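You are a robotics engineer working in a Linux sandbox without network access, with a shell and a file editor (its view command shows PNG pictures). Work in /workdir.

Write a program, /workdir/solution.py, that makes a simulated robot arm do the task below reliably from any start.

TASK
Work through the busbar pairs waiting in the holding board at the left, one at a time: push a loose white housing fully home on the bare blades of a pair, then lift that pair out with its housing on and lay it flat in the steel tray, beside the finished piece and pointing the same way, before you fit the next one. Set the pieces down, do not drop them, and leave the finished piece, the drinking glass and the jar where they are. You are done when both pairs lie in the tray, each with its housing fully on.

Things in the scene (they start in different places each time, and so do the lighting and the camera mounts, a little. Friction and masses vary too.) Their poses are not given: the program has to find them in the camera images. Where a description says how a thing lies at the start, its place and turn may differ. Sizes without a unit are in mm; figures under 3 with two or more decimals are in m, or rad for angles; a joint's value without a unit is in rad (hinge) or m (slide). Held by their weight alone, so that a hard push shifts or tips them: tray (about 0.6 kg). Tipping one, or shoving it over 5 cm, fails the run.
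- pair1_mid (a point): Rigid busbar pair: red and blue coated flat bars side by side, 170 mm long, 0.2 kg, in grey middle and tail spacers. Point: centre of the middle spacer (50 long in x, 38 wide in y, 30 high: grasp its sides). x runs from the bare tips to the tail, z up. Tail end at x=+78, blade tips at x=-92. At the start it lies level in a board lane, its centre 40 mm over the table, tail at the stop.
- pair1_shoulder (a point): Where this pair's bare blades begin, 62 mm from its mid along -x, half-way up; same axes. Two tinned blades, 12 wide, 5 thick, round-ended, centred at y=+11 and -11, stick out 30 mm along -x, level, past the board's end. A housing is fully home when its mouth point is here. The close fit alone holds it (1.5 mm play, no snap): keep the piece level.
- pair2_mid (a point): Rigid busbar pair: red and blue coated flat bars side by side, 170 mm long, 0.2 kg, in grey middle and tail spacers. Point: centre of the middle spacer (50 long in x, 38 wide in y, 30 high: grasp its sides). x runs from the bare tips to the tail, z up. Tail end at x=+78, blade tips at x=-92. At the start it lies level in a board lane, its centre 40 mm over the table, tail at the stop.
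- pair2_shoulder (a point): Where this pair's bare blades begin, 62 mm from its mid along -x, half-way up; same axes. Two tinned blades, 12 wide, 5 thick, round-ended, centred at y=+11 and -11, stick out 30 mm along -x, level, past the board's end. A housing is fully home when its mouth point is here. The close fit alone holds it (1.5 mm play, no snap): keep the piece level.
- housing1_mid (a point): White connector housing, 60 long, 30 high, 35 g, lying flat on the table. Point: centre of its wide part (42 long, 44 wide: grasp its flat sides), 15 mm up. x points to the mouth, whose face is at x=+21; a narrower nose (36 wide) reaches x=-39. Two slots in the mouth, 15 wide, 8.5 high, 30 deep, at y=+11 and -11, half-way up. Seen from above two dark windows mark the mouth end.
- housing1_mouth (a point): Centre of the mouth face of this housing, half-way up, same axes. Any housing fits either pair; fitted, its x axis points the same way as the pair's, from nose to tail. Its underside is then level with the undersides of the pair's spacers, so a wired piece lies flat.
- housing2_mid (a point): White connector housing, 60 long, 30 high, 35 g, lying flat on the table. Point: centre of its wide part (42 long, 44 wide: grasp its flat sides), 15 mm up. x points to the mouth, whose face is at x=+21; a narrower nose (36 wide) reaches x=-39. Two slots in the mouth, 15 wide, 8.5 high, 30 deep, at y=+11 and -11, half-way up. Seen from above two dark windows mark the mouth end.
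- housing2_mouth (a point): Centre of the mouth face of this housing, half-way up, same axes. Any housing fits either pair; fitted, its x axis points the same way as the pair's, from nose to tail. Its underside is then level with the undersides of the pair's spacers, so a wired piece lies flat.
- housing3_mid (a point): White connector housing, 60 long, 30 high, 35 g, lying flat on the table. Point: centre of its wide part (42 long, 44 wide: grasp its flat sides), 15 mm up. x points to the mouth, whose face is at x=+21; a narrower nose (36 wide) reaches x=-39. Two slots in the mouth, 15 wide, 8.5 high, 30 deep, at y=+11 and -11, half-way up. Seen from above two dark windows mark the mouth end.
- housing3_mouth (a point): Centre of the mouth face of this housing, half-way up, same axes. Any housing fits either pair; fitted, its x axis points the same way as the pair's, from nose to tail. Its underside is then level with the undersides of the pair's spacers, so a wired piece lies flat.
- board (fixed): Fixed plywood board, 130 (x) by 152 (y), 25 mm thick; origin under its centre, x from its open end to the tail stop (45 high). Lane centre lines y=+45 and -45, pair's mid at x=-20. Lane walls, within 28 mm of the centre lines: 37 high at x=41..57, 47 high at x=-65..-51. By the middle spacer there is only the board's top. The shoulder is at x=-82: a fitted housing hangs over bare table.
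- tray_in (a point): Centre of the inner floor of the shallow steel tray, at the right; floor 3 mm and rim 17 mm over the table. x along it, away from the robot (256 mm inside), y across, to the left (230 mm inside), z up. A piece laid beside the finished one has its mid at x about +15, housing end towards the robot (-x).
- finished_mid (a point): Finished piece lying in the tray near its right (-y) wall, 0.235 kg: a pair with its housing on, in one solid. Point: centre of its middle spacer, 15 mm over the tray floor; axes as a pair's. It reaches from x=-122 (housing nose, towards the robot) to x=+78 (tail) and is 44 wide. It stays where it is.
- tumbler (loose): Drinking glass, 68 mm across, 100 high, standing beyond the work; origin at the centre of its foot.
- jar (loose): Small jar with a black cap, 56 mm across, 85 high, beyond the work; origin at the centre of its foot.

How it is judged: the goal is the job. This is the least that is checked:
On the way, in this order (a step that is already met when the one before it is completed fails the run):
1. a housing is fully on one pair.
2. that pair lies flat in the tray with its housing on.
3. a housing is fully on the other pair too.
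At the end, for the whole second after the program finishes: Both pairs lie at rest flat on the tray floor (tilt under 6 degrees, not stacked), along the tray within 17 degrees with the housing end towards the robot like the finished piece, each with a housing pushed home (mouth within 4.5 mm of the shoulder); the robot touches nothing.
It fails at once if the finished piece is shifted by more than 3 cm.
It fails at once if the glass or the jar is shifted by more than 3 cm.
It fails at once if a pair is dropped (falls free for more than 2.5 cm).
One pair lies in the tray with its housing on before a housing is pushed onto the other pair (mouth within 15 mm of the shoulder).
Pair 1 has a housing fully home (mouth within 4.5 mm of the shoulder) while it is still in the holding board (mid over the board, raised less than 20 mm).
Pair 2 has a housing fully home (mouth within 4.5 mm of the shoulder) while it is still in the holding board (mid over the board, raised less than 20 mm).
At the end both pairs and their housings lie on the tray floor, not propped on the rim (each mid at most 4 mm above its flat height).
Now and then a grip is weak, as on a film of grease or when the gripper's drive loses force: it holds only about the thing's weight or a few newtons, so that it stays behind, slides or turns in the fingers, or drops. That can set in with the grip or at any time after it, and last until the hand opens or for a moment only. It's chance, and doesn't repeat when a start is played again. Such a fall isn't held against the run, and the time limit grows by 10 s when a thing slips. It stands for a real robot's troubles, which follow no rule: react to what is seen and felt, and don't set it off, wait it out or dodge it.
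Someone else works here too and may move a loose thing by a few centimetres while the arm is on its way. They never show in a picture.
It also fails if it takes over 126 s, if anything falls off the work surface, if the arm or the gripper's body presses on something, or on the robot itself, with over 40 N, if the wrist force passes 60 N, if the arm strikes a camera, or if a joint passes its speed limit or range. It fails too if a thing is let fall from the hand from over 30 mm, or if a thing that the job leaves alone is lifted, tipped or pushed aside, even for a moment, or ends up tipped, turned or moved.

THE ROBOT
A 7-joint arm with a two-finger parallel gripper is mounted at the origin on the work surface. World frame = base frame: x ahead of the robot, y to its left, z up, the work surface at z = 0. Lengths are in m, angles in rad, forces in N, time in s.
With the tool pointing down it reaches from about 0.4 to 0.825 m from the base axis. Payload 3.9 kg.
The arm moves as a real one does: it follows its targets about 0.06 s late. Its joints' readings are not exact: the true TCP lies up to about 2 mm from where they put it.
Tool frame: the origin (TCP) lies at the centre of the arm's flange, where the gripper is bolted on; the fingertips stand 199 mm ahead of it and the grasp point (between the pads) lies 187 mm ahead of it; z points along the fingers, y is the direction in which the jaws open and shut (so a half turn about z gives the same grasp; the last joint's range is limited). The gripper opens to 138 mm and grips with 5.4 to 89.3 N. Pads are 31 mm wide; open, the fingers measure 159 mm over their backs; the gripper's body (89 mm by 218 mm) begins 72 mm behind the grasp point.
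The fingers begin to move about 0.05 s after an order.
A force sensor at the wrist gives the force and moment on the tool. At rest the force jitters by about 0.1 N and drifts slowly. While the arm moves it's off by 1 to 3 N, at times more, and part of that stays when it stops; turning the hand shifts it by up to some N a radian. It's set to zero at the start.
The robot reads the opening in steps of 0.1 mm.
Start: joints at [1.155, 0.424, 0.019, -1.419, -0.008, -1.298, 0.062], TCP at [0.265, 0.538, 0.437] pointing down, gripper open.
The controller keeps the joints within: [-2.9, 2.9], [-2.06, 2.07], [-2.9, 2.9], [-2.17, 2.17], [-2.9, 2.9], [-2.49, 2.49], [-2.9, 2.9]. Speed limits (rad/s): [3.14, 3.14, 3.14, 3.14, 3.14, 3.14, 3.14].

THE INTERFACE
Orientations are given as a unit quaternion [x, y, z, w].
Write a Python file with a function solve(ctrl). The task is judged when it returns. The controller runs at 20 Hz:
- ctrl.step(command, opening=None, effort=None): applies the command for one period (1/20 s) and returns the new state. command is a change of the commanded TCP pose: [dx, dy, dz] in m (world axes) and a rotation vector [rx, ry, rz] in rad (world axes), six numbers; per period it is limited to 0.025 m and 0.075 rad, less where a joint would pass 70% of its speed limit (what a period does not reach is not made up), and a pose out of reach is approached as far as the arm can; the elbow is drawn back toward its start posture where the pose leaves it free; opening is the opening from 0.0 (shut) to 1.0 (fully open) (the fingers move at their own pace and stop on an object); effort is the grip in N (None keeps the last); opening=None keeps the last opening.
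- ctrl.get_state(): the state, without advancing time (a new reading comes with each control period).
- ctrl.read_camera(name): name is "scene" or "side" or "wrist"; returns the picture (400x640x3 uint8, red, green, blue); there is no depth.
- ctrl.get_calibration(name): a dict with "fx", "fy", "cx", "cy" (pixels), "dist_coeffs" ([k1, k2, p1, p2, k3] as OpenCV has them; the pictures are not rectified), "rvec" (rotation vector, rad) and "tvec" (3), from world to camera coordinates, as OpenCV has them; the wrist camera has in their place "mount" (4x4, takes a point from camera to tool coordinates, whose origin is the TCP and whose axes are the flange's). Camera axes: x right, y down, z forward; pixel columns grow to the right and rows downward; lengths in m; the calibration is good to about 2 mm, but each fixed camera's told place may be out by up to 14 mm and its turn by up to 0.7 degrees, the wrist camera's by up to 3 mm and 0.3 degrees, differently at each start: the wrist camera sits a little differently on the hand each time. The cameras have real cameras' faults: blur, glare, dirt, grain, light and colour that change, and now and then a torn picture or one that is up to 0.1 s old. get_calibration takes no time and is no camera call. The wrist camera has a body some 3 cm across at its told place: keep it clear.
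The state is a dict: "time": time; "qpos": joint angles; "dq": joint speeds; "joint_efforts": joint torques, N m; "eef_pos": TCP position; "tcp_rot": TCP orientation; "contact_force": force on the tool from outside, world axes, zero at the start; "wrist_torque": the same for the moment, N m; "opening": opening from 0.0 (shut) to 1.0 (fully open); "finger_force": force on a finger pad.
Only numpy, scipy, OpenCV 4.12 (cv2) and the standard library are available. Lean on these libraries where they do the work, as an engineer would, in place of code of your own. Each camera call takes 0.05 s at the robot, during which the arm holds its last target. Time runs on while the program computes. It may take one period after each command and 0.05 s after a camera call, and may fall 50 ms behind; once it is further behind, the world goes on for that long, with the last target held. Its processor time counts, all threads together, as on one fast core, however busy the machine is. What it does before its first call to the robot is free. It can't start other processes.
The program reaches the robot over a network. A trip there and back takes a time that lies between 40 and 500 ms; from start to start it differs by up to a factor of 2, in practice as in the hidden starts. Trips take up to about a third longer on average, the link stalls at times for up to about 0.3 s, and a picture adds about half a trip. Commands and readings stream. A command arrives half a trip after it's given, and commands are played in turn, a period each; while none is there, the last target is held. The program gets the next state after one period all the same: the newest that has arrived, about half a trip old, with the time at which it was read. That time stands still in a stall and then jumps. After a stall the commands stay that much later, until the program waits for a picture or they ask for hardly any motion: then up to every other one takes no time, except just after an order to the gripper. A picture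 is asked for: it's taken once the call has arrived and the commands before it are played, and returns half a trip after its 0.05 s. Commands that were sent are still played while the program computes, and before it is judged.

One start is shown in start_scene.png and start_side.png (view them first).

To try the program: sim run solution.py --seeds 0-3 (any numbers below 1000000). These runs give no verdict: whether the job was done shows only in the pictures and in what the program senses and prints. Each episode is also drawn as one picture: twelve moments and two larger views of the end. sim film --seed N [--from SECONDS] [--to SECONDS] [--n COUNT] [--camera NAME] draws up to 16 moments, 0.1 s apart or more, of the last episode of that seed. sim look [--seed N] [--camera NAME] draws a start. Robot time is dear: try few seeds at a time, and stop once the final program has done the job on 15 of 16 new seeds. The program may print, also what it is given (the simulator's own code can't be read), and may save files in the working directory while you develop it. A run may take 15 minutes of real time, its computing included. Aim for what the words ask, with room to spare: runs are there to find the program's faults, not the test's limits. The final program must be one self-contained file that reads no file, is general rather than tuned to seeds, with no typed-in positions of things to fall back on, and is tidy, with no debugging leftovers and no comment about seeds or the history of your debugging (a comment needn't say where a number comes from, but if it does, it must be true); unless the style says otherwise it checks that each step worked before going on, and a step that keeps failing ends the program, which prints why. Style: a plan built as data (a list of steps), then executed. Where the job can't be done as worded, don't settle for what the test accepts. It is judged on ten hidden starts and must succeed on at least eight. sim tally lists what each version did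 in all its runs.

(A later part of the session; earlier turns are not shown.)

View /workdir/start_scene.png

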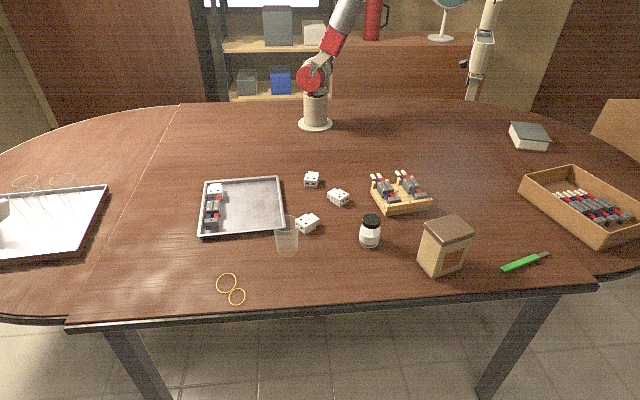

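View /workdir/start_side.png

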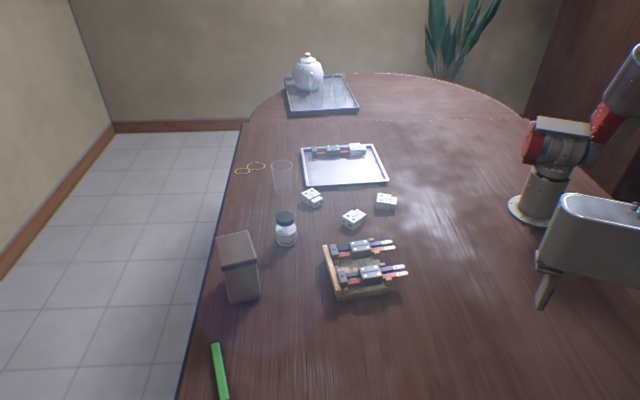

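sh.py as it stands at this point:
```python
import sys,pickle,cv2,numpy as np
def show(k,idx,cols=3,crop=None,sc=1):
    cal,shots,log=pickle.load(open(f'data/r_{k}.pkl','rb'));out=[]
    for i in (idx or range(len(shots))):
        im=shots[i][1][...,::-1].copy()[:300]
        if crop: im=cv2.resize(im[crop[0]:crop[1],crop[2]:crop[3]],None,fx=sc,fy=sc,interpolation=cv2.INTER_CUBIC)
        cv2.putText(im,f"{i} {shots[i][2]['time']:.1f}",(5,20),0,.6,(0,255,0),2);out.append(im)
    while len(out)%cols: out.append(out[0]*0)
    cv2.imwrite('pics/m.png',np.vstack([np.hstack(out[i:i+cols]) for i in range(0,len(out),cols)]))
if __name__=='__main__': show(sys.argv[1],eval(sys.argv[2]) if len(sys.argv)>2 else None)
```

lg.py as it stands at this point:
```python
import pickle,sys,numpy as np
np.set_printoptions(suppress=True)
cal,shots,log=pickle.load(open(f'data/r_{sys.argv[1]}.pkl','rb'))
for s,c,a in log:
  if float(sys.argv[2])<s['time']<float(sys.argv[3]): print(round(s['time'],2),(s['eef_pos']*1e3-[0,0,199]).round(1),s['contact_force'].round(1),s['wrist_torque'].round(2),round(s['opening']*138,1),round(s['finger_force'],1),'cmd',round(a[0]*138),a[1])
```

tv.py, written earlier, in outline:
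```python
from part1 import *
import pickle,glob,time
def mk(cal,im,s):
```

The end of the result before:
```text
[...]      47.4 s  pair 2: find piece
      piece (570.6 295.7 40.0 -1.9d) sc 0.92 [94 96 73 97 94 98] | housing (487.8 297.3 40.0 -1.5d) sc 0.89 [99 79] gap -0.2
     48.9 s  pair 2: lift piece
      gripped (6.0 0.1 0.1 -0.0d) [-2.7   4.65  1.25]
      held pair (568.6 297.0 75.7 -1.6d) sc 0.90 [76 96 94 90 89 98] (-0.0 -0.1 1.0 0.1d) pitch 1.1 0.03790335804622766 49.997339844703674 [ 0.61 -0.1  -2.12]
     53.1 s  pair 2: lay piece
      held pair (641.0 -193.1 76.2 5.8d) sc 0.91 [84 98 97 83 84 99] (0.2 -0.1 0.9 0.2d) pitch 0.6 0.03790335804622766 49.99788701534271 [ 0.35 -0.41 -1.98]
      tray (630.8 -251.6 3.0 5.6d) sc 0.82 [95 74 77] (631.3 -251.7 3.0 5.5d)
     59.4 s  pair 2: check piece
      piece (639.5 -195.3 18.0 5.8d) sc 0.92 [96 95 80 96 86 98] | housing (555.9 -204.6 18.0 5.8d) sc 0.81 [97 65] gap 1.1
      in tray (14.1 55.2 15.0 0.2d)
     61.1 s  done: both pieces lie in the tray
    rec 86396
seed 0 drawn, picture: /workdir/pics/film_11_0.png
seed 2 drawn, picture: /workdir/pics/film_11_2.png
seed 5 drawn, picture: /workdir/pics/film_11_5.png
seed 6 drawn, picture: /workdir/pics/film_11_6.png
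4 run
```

```bash
cd /workdir; python3 -c "
from sh import *
show(57057,range(6,18),4,(0,300,180,440),1.8)"; python3 lg.py 57057 20 29 | awk 'NR%2'; echo; python3 lg.py 73905 30.5 34| awk 'NR%2'; echo;  python3 lg.py 73905 86 92| awk 'NR%2'
```

View /workdir/pics/m.png

```text
20.73 [511.6 231.7  85.7] [ 0.7 -0.5 -0. ] [-0.04 -0.04 -0.01] 64.0 0.0 cmd 64 None
20.83 [511.6 231.7  85.7] [ 0.6 -0.4  0.1] [-0.03 -0.05 -0.01] 64.0 0.0 cmd 64 None
20.92 [511.6 231.7  85.7] [ 0.7 -0.3  0. ] [-0.02 -0.04 -0.02] 64.0 0.0 cmd 64 None
21.02 [511.6 231.7  85.7] [ 0.6 -0.5  0.1] [-0.04 -0.03 -0.02] 64.0 0.0 cmd 64 None
21.14 [511.9 231.7  85.7] [ 0.7 -0.9  0.5] [-0.07 -0.04 -0.04] 64.0 0.0 cmd 64 None
21.22 [513.1 232.3  84.9] [-0.2 -1.2  1.2] [-0.1   0.07 -0.01] 64.0 0.0 cmd 64 None
21.31 [521.  232.7  81.6] [-0.3  1.2  1.7] [ 0.05  0.14 -0.02] 64.0 0.0 cmd 64 None
21.4 [532.3 228.   77.6] [0.9 1.2 1.1] [ 0.05  0.04 -0.02] 64.0 0.0 cmd 64 None
21.54 [553.2 223.8  69.9] [-0.1  0.1  0.8] [ 0.    0.02 -0.  ] 64.0 0.0 cmd 64 None
21.61 [561.9 221.6  66.8] [1.2 0.2 0.2] [ 0.04 -0.16 -0.01] 64.0 0.0 cmd 64 None
21.71 [566.9 220.3  64.3] [ 0.9 -0.9 -0.4] [-0.08 -0.08 -0.03] 64.0 0.0 cmd 64 None
21.81 [566.7 222.7  64.3] [0.8 0.1 0.3] [-0.03 -0.03 -0.01] 64.0 0.0 cmd 64 None
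21.94 [566.2 224.8  63.1] [ 0.7 -0.6  0.8] [-0.03 -0.03 -0.01] 64.0 0.0 cmd 64 None
22.02 [566.8 226.2  59.7] [ 0.4 -0.6  0.7] [-0.04 -0.01 -0.01] 64.0 0.0 cmd 64 None
22.13 [567.6 227.6  52. ] [ 2.2  1.1 -0.8] [ 0.04 -0.19 -0.02] 64.0 0.0 cmd 64 None
22.23 [566.2 227.3  45.3] [ 0.9 -0.  -0.5] [-0.02 -0.02 -0.02] 64.0 0.0 cmd 64 None
22.24 [566.  227.2  44.3] [ 0.7 -0.  -0.4] [-0.   -0.02 -0.03] 64.0 0.0 cmd 64 None
22.34 [565.4 226.5  41.1] [ 0.2 -0.2 -0.4] [-0.03 -0.02 -0.02] 64.0 0.0 cmd 64 None
22.54 [565.6 225.3  40.6] [ 0.5 -0.5  0.1] [-0.03 -0.03 -0.01] 64.0 0.0 cmd 64 None
22.63 [565.7 225.   40.4] [ 0.6 -0.3  0.1] [-0.03 -0.04 -0.01] 64.0 0.0 cmd 0 50.0
22.73 [565.7 224.8  40.2] [ 0.6 -0.2  0.1] [-0.02 -0.04 -0.02] 64.0 0.0 cmd 0 50.0
22.83 [565.7 224.7  40.1] [ 0.5 -0.3  0.1] [-0.01 -0.05 -0.01] 64.0 0.0 cmd 0 50.0
22.93 [565.7 224.6  40. ] [ 0.5 -0.2  0.1] [-0.03 -0.04 -0.01] 64.0 0.0 cmd 0 50.0
23.02 [565.6 224.6  39.9] [ 0.7 -0.2 -0. ] [-0.02 -0.04 -0.01] 64.0 0.0 cmd 0 50.0
23.82 [565.3 227.6  39.8] [-1.   5.8  1.5] [1.23 0.24 0.4 ] 37.9 49.9 cmd 0 50.0
23.91 [565.3 227.6  39.8] [-1.   5.7  1.4] [1.23 0.24 0.39] 37.9 49.9 cmd 0 50.0
23.99 [565.3 227.6  39.8] [-0.9  5.6  1.4] [1.23 0.22 0.39] 37.9 49.9 cmd 0 50.0
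24.04 [565.3 227.6  39.8] [-0.9  5.7  1.4] [1.22 0.24 0.4 ] 37.9 49.9 cmd 0 50.0
24.23 [565.3 227.6  39.8] [-1.   5.6  1.4] [1.21 0.23 0.4 ] 37.9 49.9 cmd 0 50.0
24.34 [565.3 227.6  39.8] [-0.5  5.9  1. ] [1.25 0.11 0.39] 37.9 49.9 cmd 0 50.0
24.42 [565.4 227.6  39.8] [ 1.6  5.9 -1.6] [ 1.33 -0.32  0.41] 37.9 50.0 cmd 0 50.0
24.52 [564.7 227.6  41.8] [ 3.9  7.2 -6.1] [ 1.75 -0.68  0.43] 37.9 50.0 cmd 0 50.0
24.62 [562.8 227.8  47.3] [ 3.3  8.6 -6.8] [ 2.05 -0.56  0.39] 37.9 50.0 cmd 0 50.0
24.73 [561.6 225.1  56.8] [ 1.3  0.2 -4.1] [ 0.07 -0.32 -0.02] 37.9 49.9 cmd 0 50.0
24.82 [563.3 219.5  64.2] [ 0.6 -0.9 -2.3] [-0.1  -0.06 -0.01] 37.9 49.9 cmd 0 50.0
25.62 [565.5 224.7  75.6] [ 0.4 -0.3 -2.2] [-0.02 -0.04 -0.02] 37.9 49.9 cmd 0 50.0
25.72 [565.5 224.8  75.7] [ 0.6 -0.3 -2.2] [-0.03 -0.04 -0.02] 37.9 49.9 cmd 0 50.0
25.82 [565.5 224.8  75.7] [ 0.5 -0.3 -2.2] [-0.02 -0.05 -0.02] 37.9 49.9 cmd 0 50.0
25.93 [565.5 224.8  75.7] [ 0.5 -0.2 -2.2] [-0.03 -0.05 -0.01] 37.9 49.9 cmd 0 50.0
26.02 [565.6 224.8  75.7] [ 0.3 -0.3 -2.3] [-0.05 -0.03 -0.02] 37.9 49.9 cmd 0 50.0
26.08 [566.2 224.8  75.3] [-1.6 -0.9 -0.3] [-0.12  0.15 -0.01] 37.9 49.9 cmd 0 50.0
26.23 [568.3 225.8  65.2] [ 1.4  0.3 -1.6] [ 0.01 -0.15 -0.01] 37.9 49.9 cmd 0 50.0
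26.27 [567.3 225.5  61.1] [ 0.4  0.1 -2.6] [-0.02 -0.03 -0.03] 37.9 49.9 cmd 0 50.0
26.36 [566.6 225.4  57.2] [-1.   0.1  5.5] [-0.03 -0.19 -0.01] 37.9 50.0 cmd 0 50.0
26.52 [565.7 226.7  52.9] [-2.2 -0.5 13.1] [-0.18 -0.   -0.05] 37.9 50.0 cmd 0 50.0
26.62 [565.6 226.9  51. ] [-2.3  1.3  7.4] [ 0.34  0.05 -0.18] 37.9 50.0 cmd 0 50.0
26.72 [565.2 227.3  46.8] [-2.   0.8  7.2] [ 0.2   0.01 -0.33] 37.9 50.0 cmd 0 50.0
26.82 [565.1 227.4  45. ] [-4.2  0.5 14.6] [ 0.15  0.49 -0.33] 37.9 50.0 cmd 0 50.0
26.9 [565.1 227.4  45. ] [-5.8  0.4 20.5] [ 0.12  0.82 -0.32] 37.9 50.0 cmd 0 50.0
26.98 [565.1 227.4  45. ] [-6.   0.3 20.7] [ 0.11  0.83 -0.33] 37.9 50.0 cmd 0 50.0
27.1 [565.1 227.4  45. ] [-6.   0.2 20.8] [ 0.1   0.84 -0.3 ] 37.9 50.0 cmd 0 50.0
27.22 [565.1 227.4  45. ] [-6.   0.3 20.8] [ 0.1   0.86 -0.31] 37.9 50.0 cmd 0 50.0
27.28 [565.1 227.4  45. ] [-5.9 -0.2 21.1] [-0.03  0.82 -0.31] 37.9 50.0 cmd 52 None
27.38 [565.2 227.3  45. ] [-6.  -0.2 21.3] [-0.01  0.87 -0.29] 37.9 50.0 cmd 52 None
27.52 [565.2 227.4  45. ] [-4.8 -0.3 20.5] [-0.06  0.58 -0.13] 37.9 50.0 cmd 52 None
27.62 [565.2 227.7  45. ] [-1.2  0.2 17.3] [ 0.13 -0.18 -0.06] 37.9 50.0 cmd 52 None
27.72 [565.1 227.7  45. ] [-1.3  0.2 16.9] [ 0.14 -0.18 -0.03] 37.9 50.0 cmd 64 None
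27.82 [564.6 227.6  42.4] [ 0.   0.4 -3.9] [ 0.03 -0.   -0.02] 48.7 0.0 cmd 64 None
27.93 [564.4 227.4  42.4] [ 0.7  0.7 -2.4] [ 0.02 -0.01 -0.01] 51.6 0.0 cmd 64 None
28.02 [564.6 227.3  44. ] [ 0.8 -0.7  2.9] [-0.05 -0.07 -0.01] 52.0 0.0 cmd 64 None
28.1 [564.8 227.5  42.8] [ 0.1 -0.2 -1.2] [-0.02 -0.01 -0.01] 52.0 0.0 cmd 64 None
28.21 [564.4 227.4  42.9] [ 1.   0.4 -1.8] [-0.   -0.09 -0.  ] 60.2 0.0 cmd 64 None
28.29 [562.6 226.7  47.3] [-0.  -0.4 -2. ] [-0.07  0.03 -0.02] 63.3 0.0 cmd 64 None
28.39 [562.9 226.7  61.9] [ 1.6 -0.2 -0.6] [-0.01 -0.08 -0.  ] 64.0 0.0 cmd 64 None
28.48 [558.1 224.3  78.1] [ 4.7 -0.5  1.4] [-0.11 -0.45 -0.02] 64.0 0.0 cmd 64 None
28.62 [531.  226.1  86.6] [-2.7 -0.7 -0.9] [-0.02  0.16 -0.02] 64.0 0.0 cmd 64 None
28.73 [516.1 235.   88.6] [-3.8  5.4  0.5] [ 0.56  0.31 -0.01] 64.0 0.0 cmd 64 None
28.82 [513.9 231.4  87.8] [-0.4 -0.6  0. ] [-0.04  0.03 -0.01] 64.0 0.0 cmd 64 None

30.52 [ 575.2 -312.7   75.4] [ 0.8 -0.9 -2.3] [-0.05 -0.03 -0.02] 37.9 49.9 cmd 0 50.0
30.62 [ 574.9 -313.3   75.4] [ 0.8 -0.5 -2.4] [-0.02 -0.04 -0.01] 37.9 49.9 cmd 0 50.0
30.77 [ 574.9 -313.4   75.4] [ 0.9 -0.4 -2.4] [-0.03 -0.03 -0.  ] 37.9 49.9 cmd 0 50.0
30.87 [ 575.4 -313.6   74.7] [ 0.3 -0.8 -1.1] [-0.06  0.   -0.01] 37.9 49.9 cmd 0 50.0
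30.94 [ 576.6 -313.5   71.7] [ 0.2 -1.  -1.3] [-0.05  0.   -0.01] 37.9 49.9 cmd 0 50.0
31.04 [ 579.4 -313.5   66.4] [ 0.9 -0.4 -3.4] [-0.02 -0.05 -0.01] 37.9 49.9 cmd 0 50.0
31.18 [ 581.7 -312.8   64.5] [ 0.6 -0.3 -1. ] [-0.01 -0.02 -0.02] 37.9 49.9 cmd 0 50.0
31.25 [ 582.8 -312.5   61.3] [ 1.1 -0.  -2.9] [ 0.01 -0.02 -0.  ] 37.9 49.9 cmd 0 50.0
31.38 [ 585.1 -312.8   53.3] [ 0.9 -0.6 -2.1] [-0.04 -0.04 -0.01] 37.9 49.9 cmd 0 50.0
31.47 [ 584.8 -312.3   46.7] [ 0.1 -0.2 -1.6] [-0.01 -0.02 -0.01] 37.9 49.9 cmd 0 50.0
31.57 [ 583.2 -311.3   38.8] [ 0.6 -0.5 -2.3] [-0.02 -0.01 -0.  ] 37.9 49.9 cmd 0 50.0
31.67 [ 582.9 -310.9   31.6] [ 1.3 -0.4 -3.2] [-0.02 -0.05 -0.02] 37.9 49.9 cmd 0 50.0
31.77 [ 583.1 -311.    28.7] [ 1.  -0.4 -2. ] [-0.03 -0.03 -0.  ] 37.9 49.9 cmd 0 50.0
31.82 [ 583.2 -311.1   27.8] [ 1.2 -0.5 -1.9] [-0.05 -0.04 -0.02] 37.9 49.9 cmd 0 50.0
31.82 [ 583.2 -311.1   27.8] [ 1.2 -0.5 -1.9] [-0.05 -0.04 -0.02] 37.9 49.9 cmd 0 50.0
32.08 [ 582.9 -310.8   21.5] [ 0.9 -0.1 -2. ] [-0.01 -0.01 -0.01] 37.9 49.9 cmd 0 50.0
32.17 [ 582.9 -310.9   19.7] [ 0.8 -0.6 -2.8] [-0.03 -0.05 -0.01] 37.9 49.9 cmd 0 50.0
32.25 [ 582.9 -310.9   19.9] [ 0.8 -0.4 -1.6] [-0.01 -0.01 -0.02] 37.9 49.9 cmd 0 50.0
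32.33 [ 583. -311.   18.] [ 1.  -0.6 -2.4] [-0.01 -0.03 -0.01] 37.9 49.9 cmd 0 50.0
32.48 [ 583.  -311.    17.2] [1.  0.1 1.5] [ 0.03 -0.03 -0.01] 37.9 49.9 cmd 0 50.0
32.58 [ 583.1 -310.9   17.2] [ 1.  -0.4  1.2] [-0.11  0.01 -0.02] 37.9 49.9 cmd 0 50.0
32.68 [ 583.1 -310.9   17.2] [ 0.9 -0.5  1.5] [-0.07  0.01 -0.01] 37.9 49.9 cmd 52 None
32.78 [ 583.1 -310.9   17.1] [ 0.8 -0.4  3.5] [-0.09  0.04 -0.02] 37.9 49.9 cmd 52 None
32.8 [ 583.1 -310.9   17.1] [ 0.8 -0.3  3.6] [-0.08  0.04 -0.02] 37.9 49.9 cmd 52 None
32.9 [ 583.1 -310.8   17.1] [ 0.9 -0.5  6. ] [-0.16  0.02 -0.02] 37.9 49.9 cmd 52 None
33.05 [ 583.  -310.8   17.1] [ 1.  -0.4  6.3] [-0.14  0.02 -0.02] 37.9 49.9 cmd 64 None
33.13 [ 583.  -310.7   16.3] [ 1.2 -0.5  0.1] [-0.04 -0.04 -0.02] 42.3 0.0 cmd 64 None
33.27 [ 582.2 -310.5   15.3] [ 0.9 -0.5  0.3] [-0.01 -0.01 -0.01] 51.3 0.0 cmd 64 None
33.36 [ 582.  -310.9   15.2] [ 1.  -0.6  0.2] [-0.02 -0.03 -0.01] 51.9 0.0 cmd 64 None
33.46 [ 581.9 -311.2   15.2] [ 1.  -0.3  0. ] [-0.02 -0.03 -0.01] 52.0 0.0 cmd 64 None
33.56 [ 581.8 -311.4   15.3] [ 1.1 -0.6  0.2] [-0.03 -0.04 -0.01] 59.5 0.0 cmd 64 None
33.64 [ 580.6 -311.    15.7] [ 2.7 -1.  -1.7] [-0.08 -0.15 -0.01] 63.2 0.0 cmd 64 None
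33.77 [ 577.4 -310.4   33.9] [ 0.7 -0.1 -0.7] [ 0.05  0.08 -0.02] 64.0 0.0 cmd 64 None
33.85 [ 576.7 -311.3   54.2] [ 5.4 -3.   1.1] [-0.18 -0.36 -0.02] 64.0 0.0 cmd 64 None
33.95 [ 564.3 -310.7   71.4] [ 5.7 -0.2  3.9] [ 0.02 -0.45 -0.01] 64.0 0.0 cmd 64 None

86.14 [ 516.1 -249.9   63. ] [ 0.9 -0.4  0.1] [-0.02 -0.03 -0.01] 64.0 0.0 cmd 60 None
86.14 [ 516.1 -249.9   63. ] [ 0.9 -0.4  0.1] [-0.02 -0.03 -0.01] 64.0 0.0 cmd 60 None
86.46 [ 516.1 -249.9   62.9] [ 0.8 -0.4  0.1] [-0.01 -0.04 -0.01] 64.0 0.0 cmd 60 None
86.51 [ 516.1 -249.9   62.9] [ 0.9 -0.4  0.2] [-0.03 -0.04 -0.01] 64.0 0.0 cmd 60 None
86.61 [ 516.1 -249.9   62.9] [ 0.9 -0.5  0.2] [-0.02 -0.04 -0.  ] 64.0 0.0 cmd 60 None
86.73 [ 515.6 -249.7   62.5] [ 1.8 -0.5  0.5] [-0.04 -0.11 -0.01] 61.3 0.0 cmd 60 None
86.86 [ 509.9 -249.3   57.9] [1.  0.3 1. ] [-0.   -0.1  -0.01] 60.1 0.0 cmd 60 None
86.96 [ 499.8 -250.4   51.6] [ 1.1  0.1 -0.2] [ 0.03 -0.06 -0.  ] 59.9 0.0 cmd 60 None
87.03 [ 492.3 -252.    47.8] [ 0.2 -0.9 -0.3] [-0.02 -0.02 -0.01] 59.9 0.0 cmd 60 None
87.12 [ 487.6 -255.2   46.2] [0.1 0.1 0. ] [ 0.02  0.04 -0.01] 59.9 0.0 cmd 60 None
87.25 [ 486.9 -258.    46.3] [ 0.6 -0.5  0.5] [-0.03 -0.   -0.01] 59.9 0.0 cmd 60 None
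87.32 [ 486.8 -256.4   46. ] [ 0.7  0.2 -0.2] [ 0.   -0.02 -0.01] 59.9 0.0 cmd 60 None
87.42 [ 487.3 -254.8   45.4] [ 0.3 -0.1 -0.2] [-0.02 -0.01 -0.01] 59.9 0.0 cmd 60 None
87.54 [ 488.8 -253.6   39.4] [ 0.5 -0.6  0.7] [-0.02 -0.04 -0.01] 59.9 0.0 cmd 60 None
87.59 [ 489.1 -253.1   35.3] [ 1.1 -0.9  0.5] [-0.02 -0.03 -0.01] 59.9 0.0 cmd 60 None
87.69 [ 489.3 -252.2   27.3] [ 1.1 -0.1 -0.2] [-0.   -0.03  0.  ] 59.9 0.0 cmd 60 None
87.83 [ 489.2 -252.2   21.9] [ 0.8 -0.7 -0. ] [-0.02 -0.02 -0.01] 59.9 0.0 cmd 60 None
87.92 [ 489.3 -252.2   21.5] [ 0.8 -0.5  0.5] [-0.01 -0.03 -0.01] 59.9 0.0 cmd 60 None
88.01 [ 489.2 -252.3   21.3] [ 0.8 -0.5  0.3] [-0.01 -0.04 -0.01] 59.9 0.0 cmd 0 35.0
88.12 [ 489.  -252.7   21.2] [ 1.  -0.6  0.1] [-0.03 -0.03 -0.01] 59.9 0.0 cmd 0 35.0
88.22 [ 488.8 -253.    21.1] [ 0.9 -0.5  0.2] [-0.02 -0.03 -0.01] 59.9 0.0 cmd 0 35.0
88.29 [ 488.8 -253.1   21. ] [ 0.9 -0.6  0.2] [-0.02 -0.03  0.  ] 59.9 0.0 cmd 0 35.0
88.44 [ 488.7 -253.3   21. ] [ 0.9 -0.4  0.2] [-0.02 -0.03 -0.01] 59.7 0.0 cmd 0 35.0
89.23 [ 488.3 -253.8   21. ] [ 0.7 -0.4  0.1] [-0.02 -0.04 -0.02] 44.0 35.0 cmd 0 35.0
89.35 [ 488.3 -253.8   21. ] [ 0.7 -0.4  0.1] [-0.03 -0.03 -0.02] 44.0 35.0 cmd 0 35.0
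89.43 [ 488.3 -253.8   21. ] [ 0.8 -0.4 -0. ] [-0.04 -0.04 -0.01] 44.0 35.0 cmd 0 35.0
89.53 [ 488.3 -253.7   21. ] [ 0.8 -0.4  0.1] [-0.01 -0.05 -0.01] 44.0 35.0 cmd 0 35.0
89.59 [ 488.3 -253.7   21. ] [ 0.9 -0.3  0.1] [-0.03 -0.05 -0.02] 44.0 35.0 cmd 0 35.0
89.69 [ 488.4 -253.7   20.9] [ 0.6 -0.1  7. ] [-0.01 -0.07 -0.01] 44.0 35.0 cmd 0 35.0
89.83 [ 488.8 -253.9   20.9] [ 0.2 -0.3  7.5] [-0.1  0.  -0. ] 44.0 35.0 cmd 0 35.0
89.95 [ 489.6 -254.2   21. ] [-0.7  0.1  8.6] [-0.01  0.12  0.  ] 44.0 35.0 cmd 0 35.0
90.03 [ 489.8 -254.3   21. ] [-1.1  0.5  9.3] [0.07 0.19 0.  ] 44.0 35.0 cmd 0 35.0
90.14 [ 489.8 -254.3   21. ] [-1.1  0.3  9.2] [0.04 0.2  0.01] 44.0 35.0 cmd 0 35.0
90.23 [ 489.8 -254.3   21. ] [-1.   0.4  9.1] [0.03 0.22 0.02] 44.0 35.0 cmd 0 35.0
90.33 [ 489.8 -254.3   21. ] [-1.2  0.3  9.1] [0.03 0.2  0.01] 44.0 35.0 cmd 62 None
90.38 [ 489.8 -254.3   21. ] [-1.2  0.4  9.2] [0.02 0.2  0.  ] 44.0 35.0 cmd 62 None
90.48 [ 489.8 -254.3   21. ] [-1.2  0.3  9.2] [0.03 0.21 0.  ] 44.0 35.0 cmd 62 None
90.65 [ 489.8 -254.3   21. ] [-1.   0.3  9.1] [0.03 0.2  0.01] 44.0 35.0 cmd 62 None
90.75 [ 489.8 -254.3   21. ] [-1.1  0.2  9.1] [0.03 0.2  0.01] 44.0 35.0 cmd 64 None
90.84 [ 490.  -254.2   20.2] [ 0.7 -0.3 -0.3] [-0.04 -0.04 -0.01] 48.4 0.0 cmd 64 None
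90.93 [ 490.6 -254.2   19.8] [ 0.7 -0.5  0.6] [-0.02 -0.02 -0.02] 59.8 0.0 cmd 64 None
91.04 [ 491.6 -253.9   20. ] [ 1.  -0.6 -0.2] [-0.01 -0.03 -0.01] 61.8 0.0 cmd 64 None
91.04 [ 491.6 -253.9   20. ] [ 1.  -0.6 -0.2] [-0.01 -0.03 -0.01] 61.8 0.0 cmd 64 None
91.25 [ 493.4 -253.3   20.8] [ 0.6 -0.6 -0.1] [-0.03 -0.04 -0.01] 63.3 0.0 cmd 64 None
91.3 [ 493.6 -253.1   21.3] [ 0.9 -0.4  0.3] [-0.04 -0.07 -0.01] 63.7 0.0 cmd 64 None
91.4 [ 492.9 -252.5   27.7] [ 1.2 -0.4  0.7] [-0.03 -0.   -0.01] 64.0 0.0 cmd 64 None
91.51 [ 492.9 -252.3   44.5] [ 1.1 -0.1 -2.7] [-0.   -0.03 -0.01] 64.0 0.0 cmd 64 None
91.63 [ 500.5 -254.3   68.8] [-0.1 -2.3  3.1] [-0.15  0.02  0.01] 64.0 0.0 cmd 64 None
91.72 [ 509.8 -253.3   73.6] [ 0.1 -0.9  3.2] [-0.03  0.   -0.01] 64.0 0.0 cmd 64 None
91.82 [ 516.8 -249.7   68.5] [ 1.6 -1.1  0.2] [-0.01 -0.04 -0.01] 64.0 0.0 cmd 64 None
```

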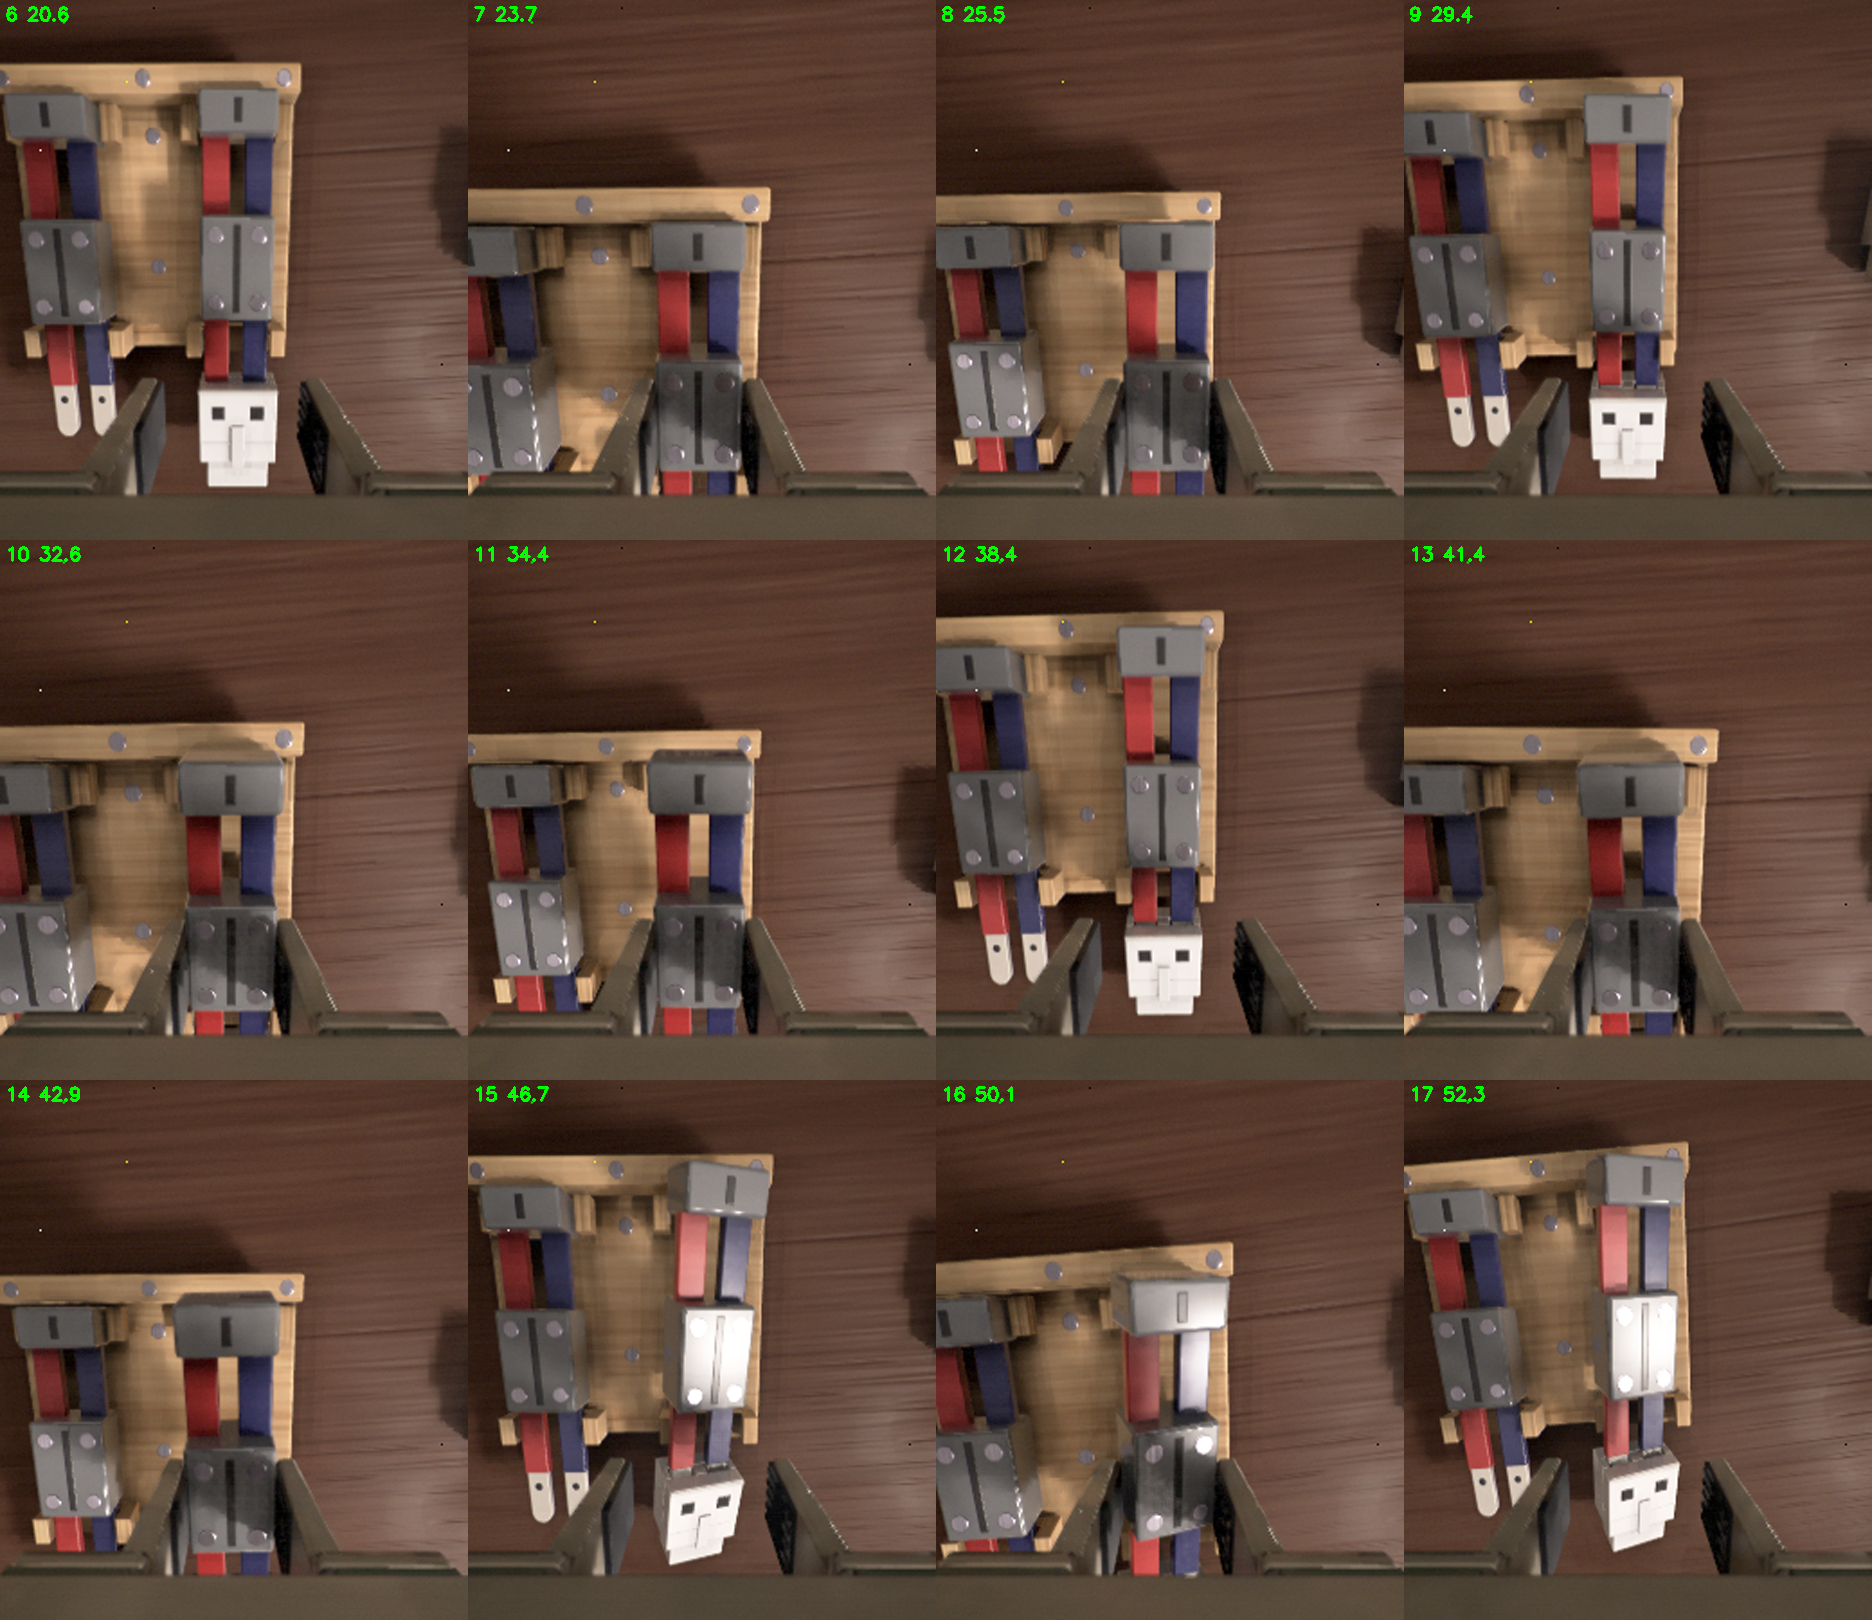

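```bash
cd /workdir; cat > tv4.py <<'E'
from tv import *
cal,shots,log=pickle.load(open('data/r_57057.pkl','rb'))
v=mk(cal['wrist'],*shots[7][1:])
for dx in range(-2,14):
    print(dx,fmt(v.rate(PAIR,v.hand@pose(dx*1e-3,-.0011,.002))))
for i,p in ((9,(.571,.2295,.04,-.09)),(12,(.572,.2358,.04,-.08)),(15,(.565,.23,.04,-.14)),(17,(.565,.23,.04,-.14)),(6,(.572,.224,.04,-.09))):
    v=mk(cal['wrist'],*shots[i][1:])
    for k in v.search(PAIR,pose(*p),.03,.4,count=2,least=0.):
        t=v.refine(PAIR,k.pose,("x", "y", "z", "yaw", "pitch", "roll"), (3.0, 1.5, 0))
        print(i,fmt(k),'->',fmt(t),np.degrees(Rotation.from_matrix(t.pose[:3,:3]).as_euler('ZYX')).round(1))
v=mk(cal['wrist'],*shots[7][1:]);cv2.imwrite('pics/m.png',cv2.resize(np.hstack([v.channels['marks'][100:280,250:380]*255,shots[7][1][100:280,250:380,1]*2.]),None,fx=5,fy=5))
E
python3 tv4.py;python3 lg.py 73905 24.5 30 | cut -c1-75
```

View /workdir/pics/m.png

```text
-2 [563.5 227.2  41.8] -4.7 sc 0.73 0.98 0.96 0.76 0.22
-1 [564.5 227.2  41.8] -4.7 sc 0.73 0.99 0.97 0.77 0.19
0 [565.5 227.1  41.8] -4.7 sc 0.73 0.99 0.97 0.78 0.17
1 [566.5 227.   41.8] -4.7 sc 0.73 0.99 0.97 0.79 0.19
2 [567.5 226.9  41.8] -4.7 sc 0.77 0.99 0.97 0.80 0.32
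3 [568.5 226.8  41.8] -4.7 sc 0.84 0.99 0.97 0.84 0.58
4 [569.4 226.7  41.8] -4.7 sc 0.92 0.99 0.97 0.88 0.85
5 [570.4 226.7  41.8] -4.7 sc 0.95 0.98 0.97 0.92 0.91
6 [571.4 226.6  41.8] -4.7 sc 0.91 0.98 0.97 0.95 0.76
7 [572.4 226.5  41.8] -4.7 sc 0.84 0.98 0.97 0.94 0.49
8 [573.4 226.4  41.8] -4.7 sc 0.83 0.94 0.98 0.97 0.91 0.36
9 [574.4 226.3  41.8] -4.7 sc 0.80 0.88 0.98 0.97 0.87 0.33
10 [575.4 226.2  41.8] -4.7 sc 0.80 0.79 0.98 0.87 0.97 0.82 0.35
11 [576.4 226.2  41.8] -4.7 sc 0.77 0.73 0.97 0.84 0.96 0.77 0.34
12 [577.4 226.1  41.8] -4.7 sc 0.73 0.68 0.94 0.81 0.95 0.72 0.30
13 [578.4 226.   41.8] -4.7 sc 0.69 0.64 0.88 0.78 0.92 0.68 0.23
9 [570.1 228.4  40. ] -5.2 sc 0.94 0.95 0.95 0.98 0.95 0.85 0.98 -> [570.1 228.2  44.7] -5.5 sc 0.97 0.94 1.00 0.98 0.99 0.95 0.98 [-5.5 -8.8 -0.4]
12 [571.2 234.7  40. ] -4.5 sc 0.95 0.96 0.94 0.98 0.95 0.85 0.98 -> [570.8 234.6  45. ] -4.6 sc 0.98 0.97 0.99 0.98 0.99 0.97 0.98 [-4.6 -8.8 -0.6]
15 [566.8 230.6  40. ] -8.3 sc 0.51 0.88 0.86 0.87 0.95 -0.17 -0.31 -> [565.2 231.6  47.4] -8.2 sc 0.66 0.89 0.91 0.89 0.95 0.04 0.28 [ -8.2 -10.   13.3]
17 [572.3 229.8  40. ] -8.6 sc 0.48 0.75 0.86 0.92 0.96 -0.30 -0.31 -> [565.5 231.4  49.6] -8.5 sc 0.63 0.82 0.92 0.88 0.96 0.03 0.19 [-8.5 -9.8 14.8]
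6 [572. 223.  40.] -5.2 sc 0.98 0.97 0.96 0.98 0.99 0.98 0.97 -> [572.5 222.8  37.8] -5.3 sc 0.98 0.97 0.97 0.98 0.99 0.99 0.98 [-5.3  0.5 -0.4]
24.59 [547.3 221.7  39.1] [-0.6  4.8 -0.7] [1.17 0.3  0.06] 37.9 49.9 cmd 0
24.64 [547.3 221.7  39.1] [-0.8  4.9 -0.7] [1.17 0.32 0.06] 37.9 49.9 cmd 0
24.68 [547.3 221.7  39.1] [-0.6  4.9 -1. ] [1.2  0.29 0.06] 37.9 49.9 cmd 0
24.73 [547.3 221.7  39.1] [-0.9  5.  -0.9] [1.21 0.3  0.07] 37.9 49.9 cmd 0
24.77 [547.3 221.7  39.1] [-0.9  5.  -0.7] [1.2  0.31 0.05] 37.9 49.9 cmd 0
24.78 [547.3 221.7  39.1] [-0.9  5.  -0.9] [1.21 0.31 0.06] 37.9 49.9 cmd 0
24.83 [547.3 221.7  39.1] [-0.9  5.  -0.7] [1.2  0.31 0.07] 37.9 49.9 cmd 0
24.88 [547.3 221.7  39.1] [-0.8  5.  -0.8] [1.2  0.31 0.07] 37.9 49.9 cmd 0
24.94 [547.3 221.7  39.1] [-0.8  5.  -0.9] [1.2  0.31 0.06] 37.9 49.9 cmd 0
24.99 [547.3 221.7  39.1] [-0.8  4.9 -1.1] [1.19 0.3  0.06] 37.9 49.9 cmd 0
25.04 [547.2 221.7  39.2] [-0.3  4.8 -3.6] [1.25 0.2  0.06] 37.9 49.9 cmd 0
25.12 [547.3 221.5  39.8] [ 0.9  5.  -5.5] [ 1.32 -0.05  0.08] 37.9 49.9 cm
25.18 [547.3 221.4  41.1] [ 2.3  5.5 -6. ] [ 1.45 -0.36  0.08] 37.9 49.9 cm
25.24 [546.9 221.4  44.1] [ 3.2  5.1 -6. ] [ 1.47 -0.46  0.05] 37.9 49.9 cm
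25.29 [546.7 221.4  47.6] [ 2.5  5.7 -5.8] [ 1.49 -0.39  0.05] 37.9 49.9 cm
25.34 [546.5 221.   51.8] [ 1.3  4.3 -3.5] [ 0.73 -0.14  0.38] 37.9 49.9 cm
25.39 [546.  218.6  56.3] [ 0.4 -1.3 -2.9] [-0.09 -0.06 -0.  ] 37.9 49.9 cm
25.44 [545.9 216.2  60.8] [-1.6 -1.7 -1.8] [-0.16  0.26 -0.02] 37.9 49.9 cm
25.48 [546.4 214.9  63.5] [-0.1 -1.7 -2.9] [-0.13  0.1  -0.01] 37.9 49.9 cm
25.52 [548.2 213.6  67.7] [ 1.3 -1.4 -2.5] [-0.02 -0.04 -0.01] 37.9 49.9 cm
25.57 [549.8 212.7  71.2] [ 2.6 -3.7 -1.9] [-0.33 -0.19 -0.03] 37.9 49.9 cm
26.29 [547.3 221.9  75.4] [ 0.8 -0.7 -2.6] [-0.04 -0.03  0.  ] 37.9 49.9 cm
26.34 [547.4 221.5  75.4] [ 0.9 -1.1 -2.5] [-0.03 -0.05 -0.02] 37.9 49.9 cm
26.39 [547.6 221.2  75.4] [ 1.  -1.2 -2.4] [-0.05 -0.04 -0.02] 37.9 49.9 cm
26.44 [547.7 220.9  75.4] [ 0.9 -1.1 -2.5] [-0.05 -0.03 -0.01] 37.9 49.9 cm
26.49 [547.8 220.6  75.4] [ 0.9 -0.9 -2.3] [-0.05 -0.03 -0.01] 37.9 49.9 cm
26.55 [547.9 220.3  75.4] [ 0.9 -1.  -2.6] [-0.04 -0.03 -0.02] 37.9 49.9 cm
26.6 [548.  220.2  75.4] [ 0.7 -1.  -2.4] [-0.05 -0.04 -0.01] 37.9 49.9 cmd
26.65 [548.  220.1  75.4] [ 0.8 -1.  -2.5] [-0.05 -0.03 -0.01] 37.9 49.9 cm
26.7 [548.1 220.   75.4] [ 0.8 -0.9 -2.5] [-0.05 -0.04 -0.01] 37.9 49.9 cmd
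26.75 [548.  220.   75.6] [ 0.7 -1.2 -3.2] [-0.06 -0.03 -0.01] 37.9 49.9 cm
26.8 [547.8 220.1  76.6] [ 0.4 -1.2 -3. ] [-0.06 -0.02 -0.01] 37.9 49.9 cmd
26.85 [547.1 219.8  77.9] [ 3.1  0.1 -2.4] [ 0.07 -0.38 -0.02] 37.9 49.9 cm
26.9 [544.  218.6  78.2] [ 2.2 -0.2 -2.1] [ 0.02 -0.21 -0.01] 37.9 49.9 cmd
26.92 [542.4 218.   78. ] [ 1.5 -0.2 -2.1] [-0.03 -0.08 -0.03] 37.9 49.9 cm
26.92 [542.4 218.   78. ] [ 1.5 -0.2 -2.1] [-0.03 -0.08 -0.03] 37.9 49.9 cm
26.92 [542.4 218.   78. ] [ 1.5 -0.2 -2.1] [-0.03 -0.08 -0.03] 37.9 49.9 cm
26.92 [542.4 218.   78. ] [ 1.5 -0.2 -2.1] [-0.03 -0.08 -0.03] 37.9 49.9 cm
27.15 [526.6 206.6  76. ] [ 0.   1.4 -2.4] [ 0.24  0.11 -0.01] 37.9 49.9 cm
27.18 [527.6 200.5  75.9] [ 2.9  3.3 -3.8] [ 0.48 -0.38 -0.02] 37.9 49.9 cm
27.18 [527.6 200.5  75.9] [ 2.9  3.3 -3.8] [ 0.48 -0.38 -0.02] 37.9 49.9 cm
27.23 [528.2 190.5  76.5] [ 1.7 -2.9 -2.2] [-0.27 -0.17  0.01] 37.9 49.9 cm
27.27 [529.3 179.3  76.7] [-2.5 -1.8 -2. ] [-0.07  0.5  -0.01] 37.9 49.9 cm
27.34 [531.1 171.1  77.3] [ 2.6 -8.7 -1.8] [-1.06 -0.23  0.15] 37.9 49.9 cm
27.39 [530.6 173.3  76.8] [ 1.9 -3.6 -1.9] [-0.37 -0.18 -0.01] 37.9 49.9 cm
27.44 [528.1 173.1  75.8] [ 3.9  0.5 -2.8] [-0.11 -0.47 -0.11] 37.9 49.9 cm
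27.55 [527.9 141.2  75.9] [ 0.4 -0.6 -3. ] [-0.12  0.1  -0.01] 37.9 49.9 cm
27.6 [528.9 124.5  75.8] [ 1.4 -2.8 -2.2] [-0.31 -0.13 -0.  ] 37.9 49.9 cmd
27.65 [529.2 110.6  76.2] [ 0.8 -3.  -1.3] [-0.25 -0.06 -0.02] 37.9 49.9 cm
27.7 [529.   99.6  76.2] [ 0.8 -2.2 -2.5] [-0.2  -0.06 -0.03] 37.9 49.9 cmd
27.74 [528.8  91.8  75.9] [-0.   2.4 -2.5] [ 0.39  0.05 -0.02] 37.9 49.9 cm
27.79 [528.5  82.3  75.9] [ 0.5  1.1 -2.2] [ 0.12  0.02 -0.01] 37.9 49.9 cm
27.84 [528.3  72.6  76. ] [ 0.3 -0.5 -1.8] [-0.02 -0.05 -0.01] 37.9 49.9 cm
27.85 [528.3  71.   76. ] [ 0.  -0.3 -2.1] [-0.   -0.03 -0.  ] 37.9 49.9 cm
27.9 [528.4  59.3  76. ] [ 1.8 -0.7 -2.8] [ 0.06 -0.03 -0.01] 37.9 49.9 cmd
27.95 [528.7  46.1  76. ] [ 0.9 -1.7 -2.3] [-0.09 -0.06 -0.  ] 37.9 49.9 cm
28.04 [529.   22.2  76.1] [ 1.4 -1.  -1.5] [-0.04 -0.05 -0.  ] 37.9 49.9 cm
28.09 [529.1   9.5  76.1] [ 1.7 -0.7 -2.6] [-0.05 -0.05 -0.01] 37.9 49.9 cm
28.14 [529.1  -3.1  76.1] [ 1.9 -0.2 -3.4] [-0.05 -0.04 -0.01] 37.9 49.9 cm
28.19 [529.  -15.5  76.1] [ 0.9 -1.  -2.5] [-0.04 -0.05 -0.01] 37.9 49.9 cm
28.24 [528.7 -27.7  76.1] [ 0.3 -0.9 -3.3] [-0.04 -0.04 -0.01] 37.9 49.9 cm
28.27 [528.3 -35.8  76.1] [-0.  -0.6 -2.8] [-0.03 -0.04 -0.01] 37.9 49.9 cm
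28.32 [527.6 -48.   76.1] [ 1.2  0.  -2.4] [-0.03 -0.11 -0.01] 37.9 49.9 cm
28.38 [526.5 -60.3  76.3] [ 1.3 -0.3 -2.6] [-0.02 -0.02 -0.01] 37.9 49.9 cm
28.42 [525.6 -70.5  76.9] [-0.5 -1.  -1.6] [-0.04 -0.02 -0.02] 37.9 49.9 cm
28.42 [525.6 -70.5  76.9] [-0.5 -1.  -1.6] [-0.04 -0.02 -0.02] 37.9 49.9 cm
28.42 [525.6 -70.5  76.9] [-0.5 -1.  -1.6] [-0.04 -0.02 -0.02] 37.9 49.9 cm
28.42 [525.6 -70.5  76.9] [-0.5 -1.  -1.6] [-0.04 -0.02 -0.02] 37.9 49.9 cm
28.42 [525.6 -70.5  76.9] [-0.5 -1.  -1.6] [-0.04 -0.02 -0.02] 37.9 49.9 cm
28.68 [ 524.4 -136.6   78.2] [ 1.4 -0.5 -2.1] [-0.03 -0.03 -0.  ] 37.9 49.9
28.73 [ 524.2 -149.2   78.2] [ 0.1 -0.7 -2.4] [-0.07 -0.01 -0.01] 37.9 49.9
28.78 [ 524.1 -161.5   78.2] [-0.1 -1.4 -1.8] [-0.06 -0.03 -0.01] 37.9 49.9
28.8 [ 524.1 -165.5   78.2] [ 0.8 -1.3 -1.9] [-0.04 -0.05 -0.  ] 37.9 49.9 
28.85 [ 524.1 -177.7   78.2] [ 0.8 -1.6 -2. ] [-0.04 -0.02 -0.  ] 37.9 49.9
28.9 [ 523.  -188.9   78.1] [ 6.3 -5.5 -7. ] [-0.57 -0.82 -0.02] 37.9 49.9 
28.95 [ 521.5 -196.7   79.6] [-2.8 -1.7  2.3] [-0.26  0.47  0.01] 37.9 49.9
29.0 [ 523.4 -203.5   77.9] [ 0.5  1.6 -1.6] [ 0.13  0.22 -0.02] 37.9 49.9 
29.07 [ 527.3 -216.2   77.6] [ 2.   0.7 -1.7] [ 0.09 -0.1  -0.  ] 37.9 49.9
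29.12 [ 528.6 -227.2   78.1] [ 4.1  1.2 -1.7] [ 0.16 -0.25  0.  ] 37.9 49.9
29.18 [ 527.9 -240.7   77.8] [ 1.3 -2.2 -2.8] [-0.11  0.01 -0.01] 37.9 49.9
29.23 [ 526.8 -256.4   77.8] [ 0.7 -2.1 -3.2] [-0.04 -0.01 -0.02] 37.9 49.9
29.28 [ 526.1 -269.6   77.7] [-0.7 -1.1 -2.6] [-0.02  0.   -0.01] 37.9 49.9
29.32 [ 525.7 -278.3   77.7] [-0.1 -1.1 -1.5] [-0.02 -0.   -0.01] 37.9 49.9
29.37 [ 525.3 -291.4   77.7] [ 0.6 -1.3 -1.9] [-0.03 -0.03 -0.  ] 37.9 49.9
29.42 [ 525.2 -304.2   77.8] [ 0.2 -1.1 -1.3] [ 0.02 -0.03 -0.01] 37.9 49.9
29.5 [ 527.4 -321.7   78.4] [-1.  -1.1 -2.3] [-0.2   0.08  0.01] 37.9 49.9 
29.55 [ 531.9 -327.5   78.9] [-2.6 -3.5 -1.8] [-0.4   0.36 -0.02] 37.9 49.9
29.59 [ 538.3 -328.2   78.9] [-1.9 -2.9 -2.1] [-0.33  0.17  0.  ] 37.9 49.9
29.64 [ 547.9 -325.4   78.3] [-0.8 -3.1 -3.9] [-0.4   0.15 -0.02] 37.9 49.9
[ WARN:0@1.308] global loadsave.cpp:1063 imwrite_ Unsupported depth image for selected encoder is fallbacked to CV_8U.
```

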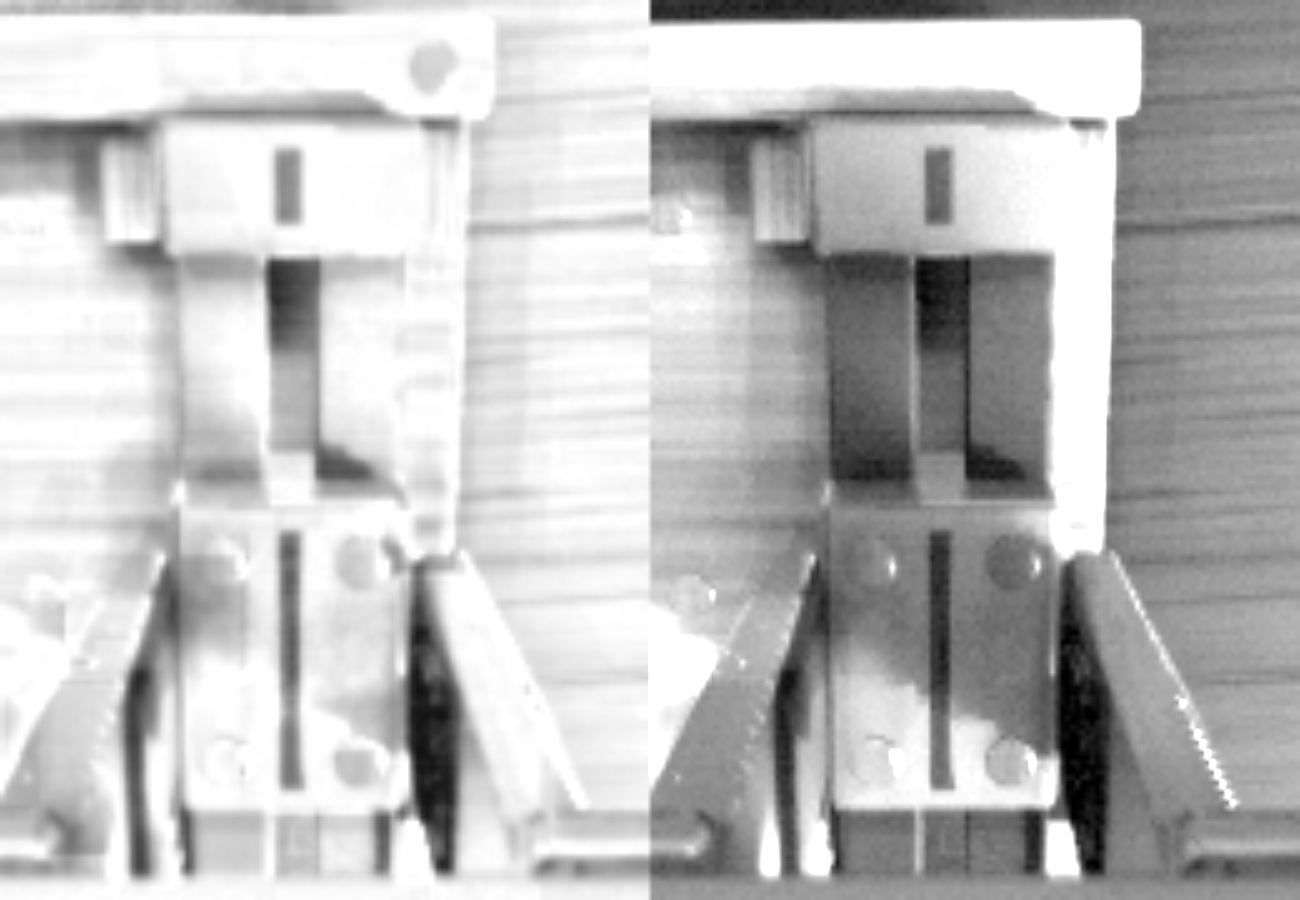

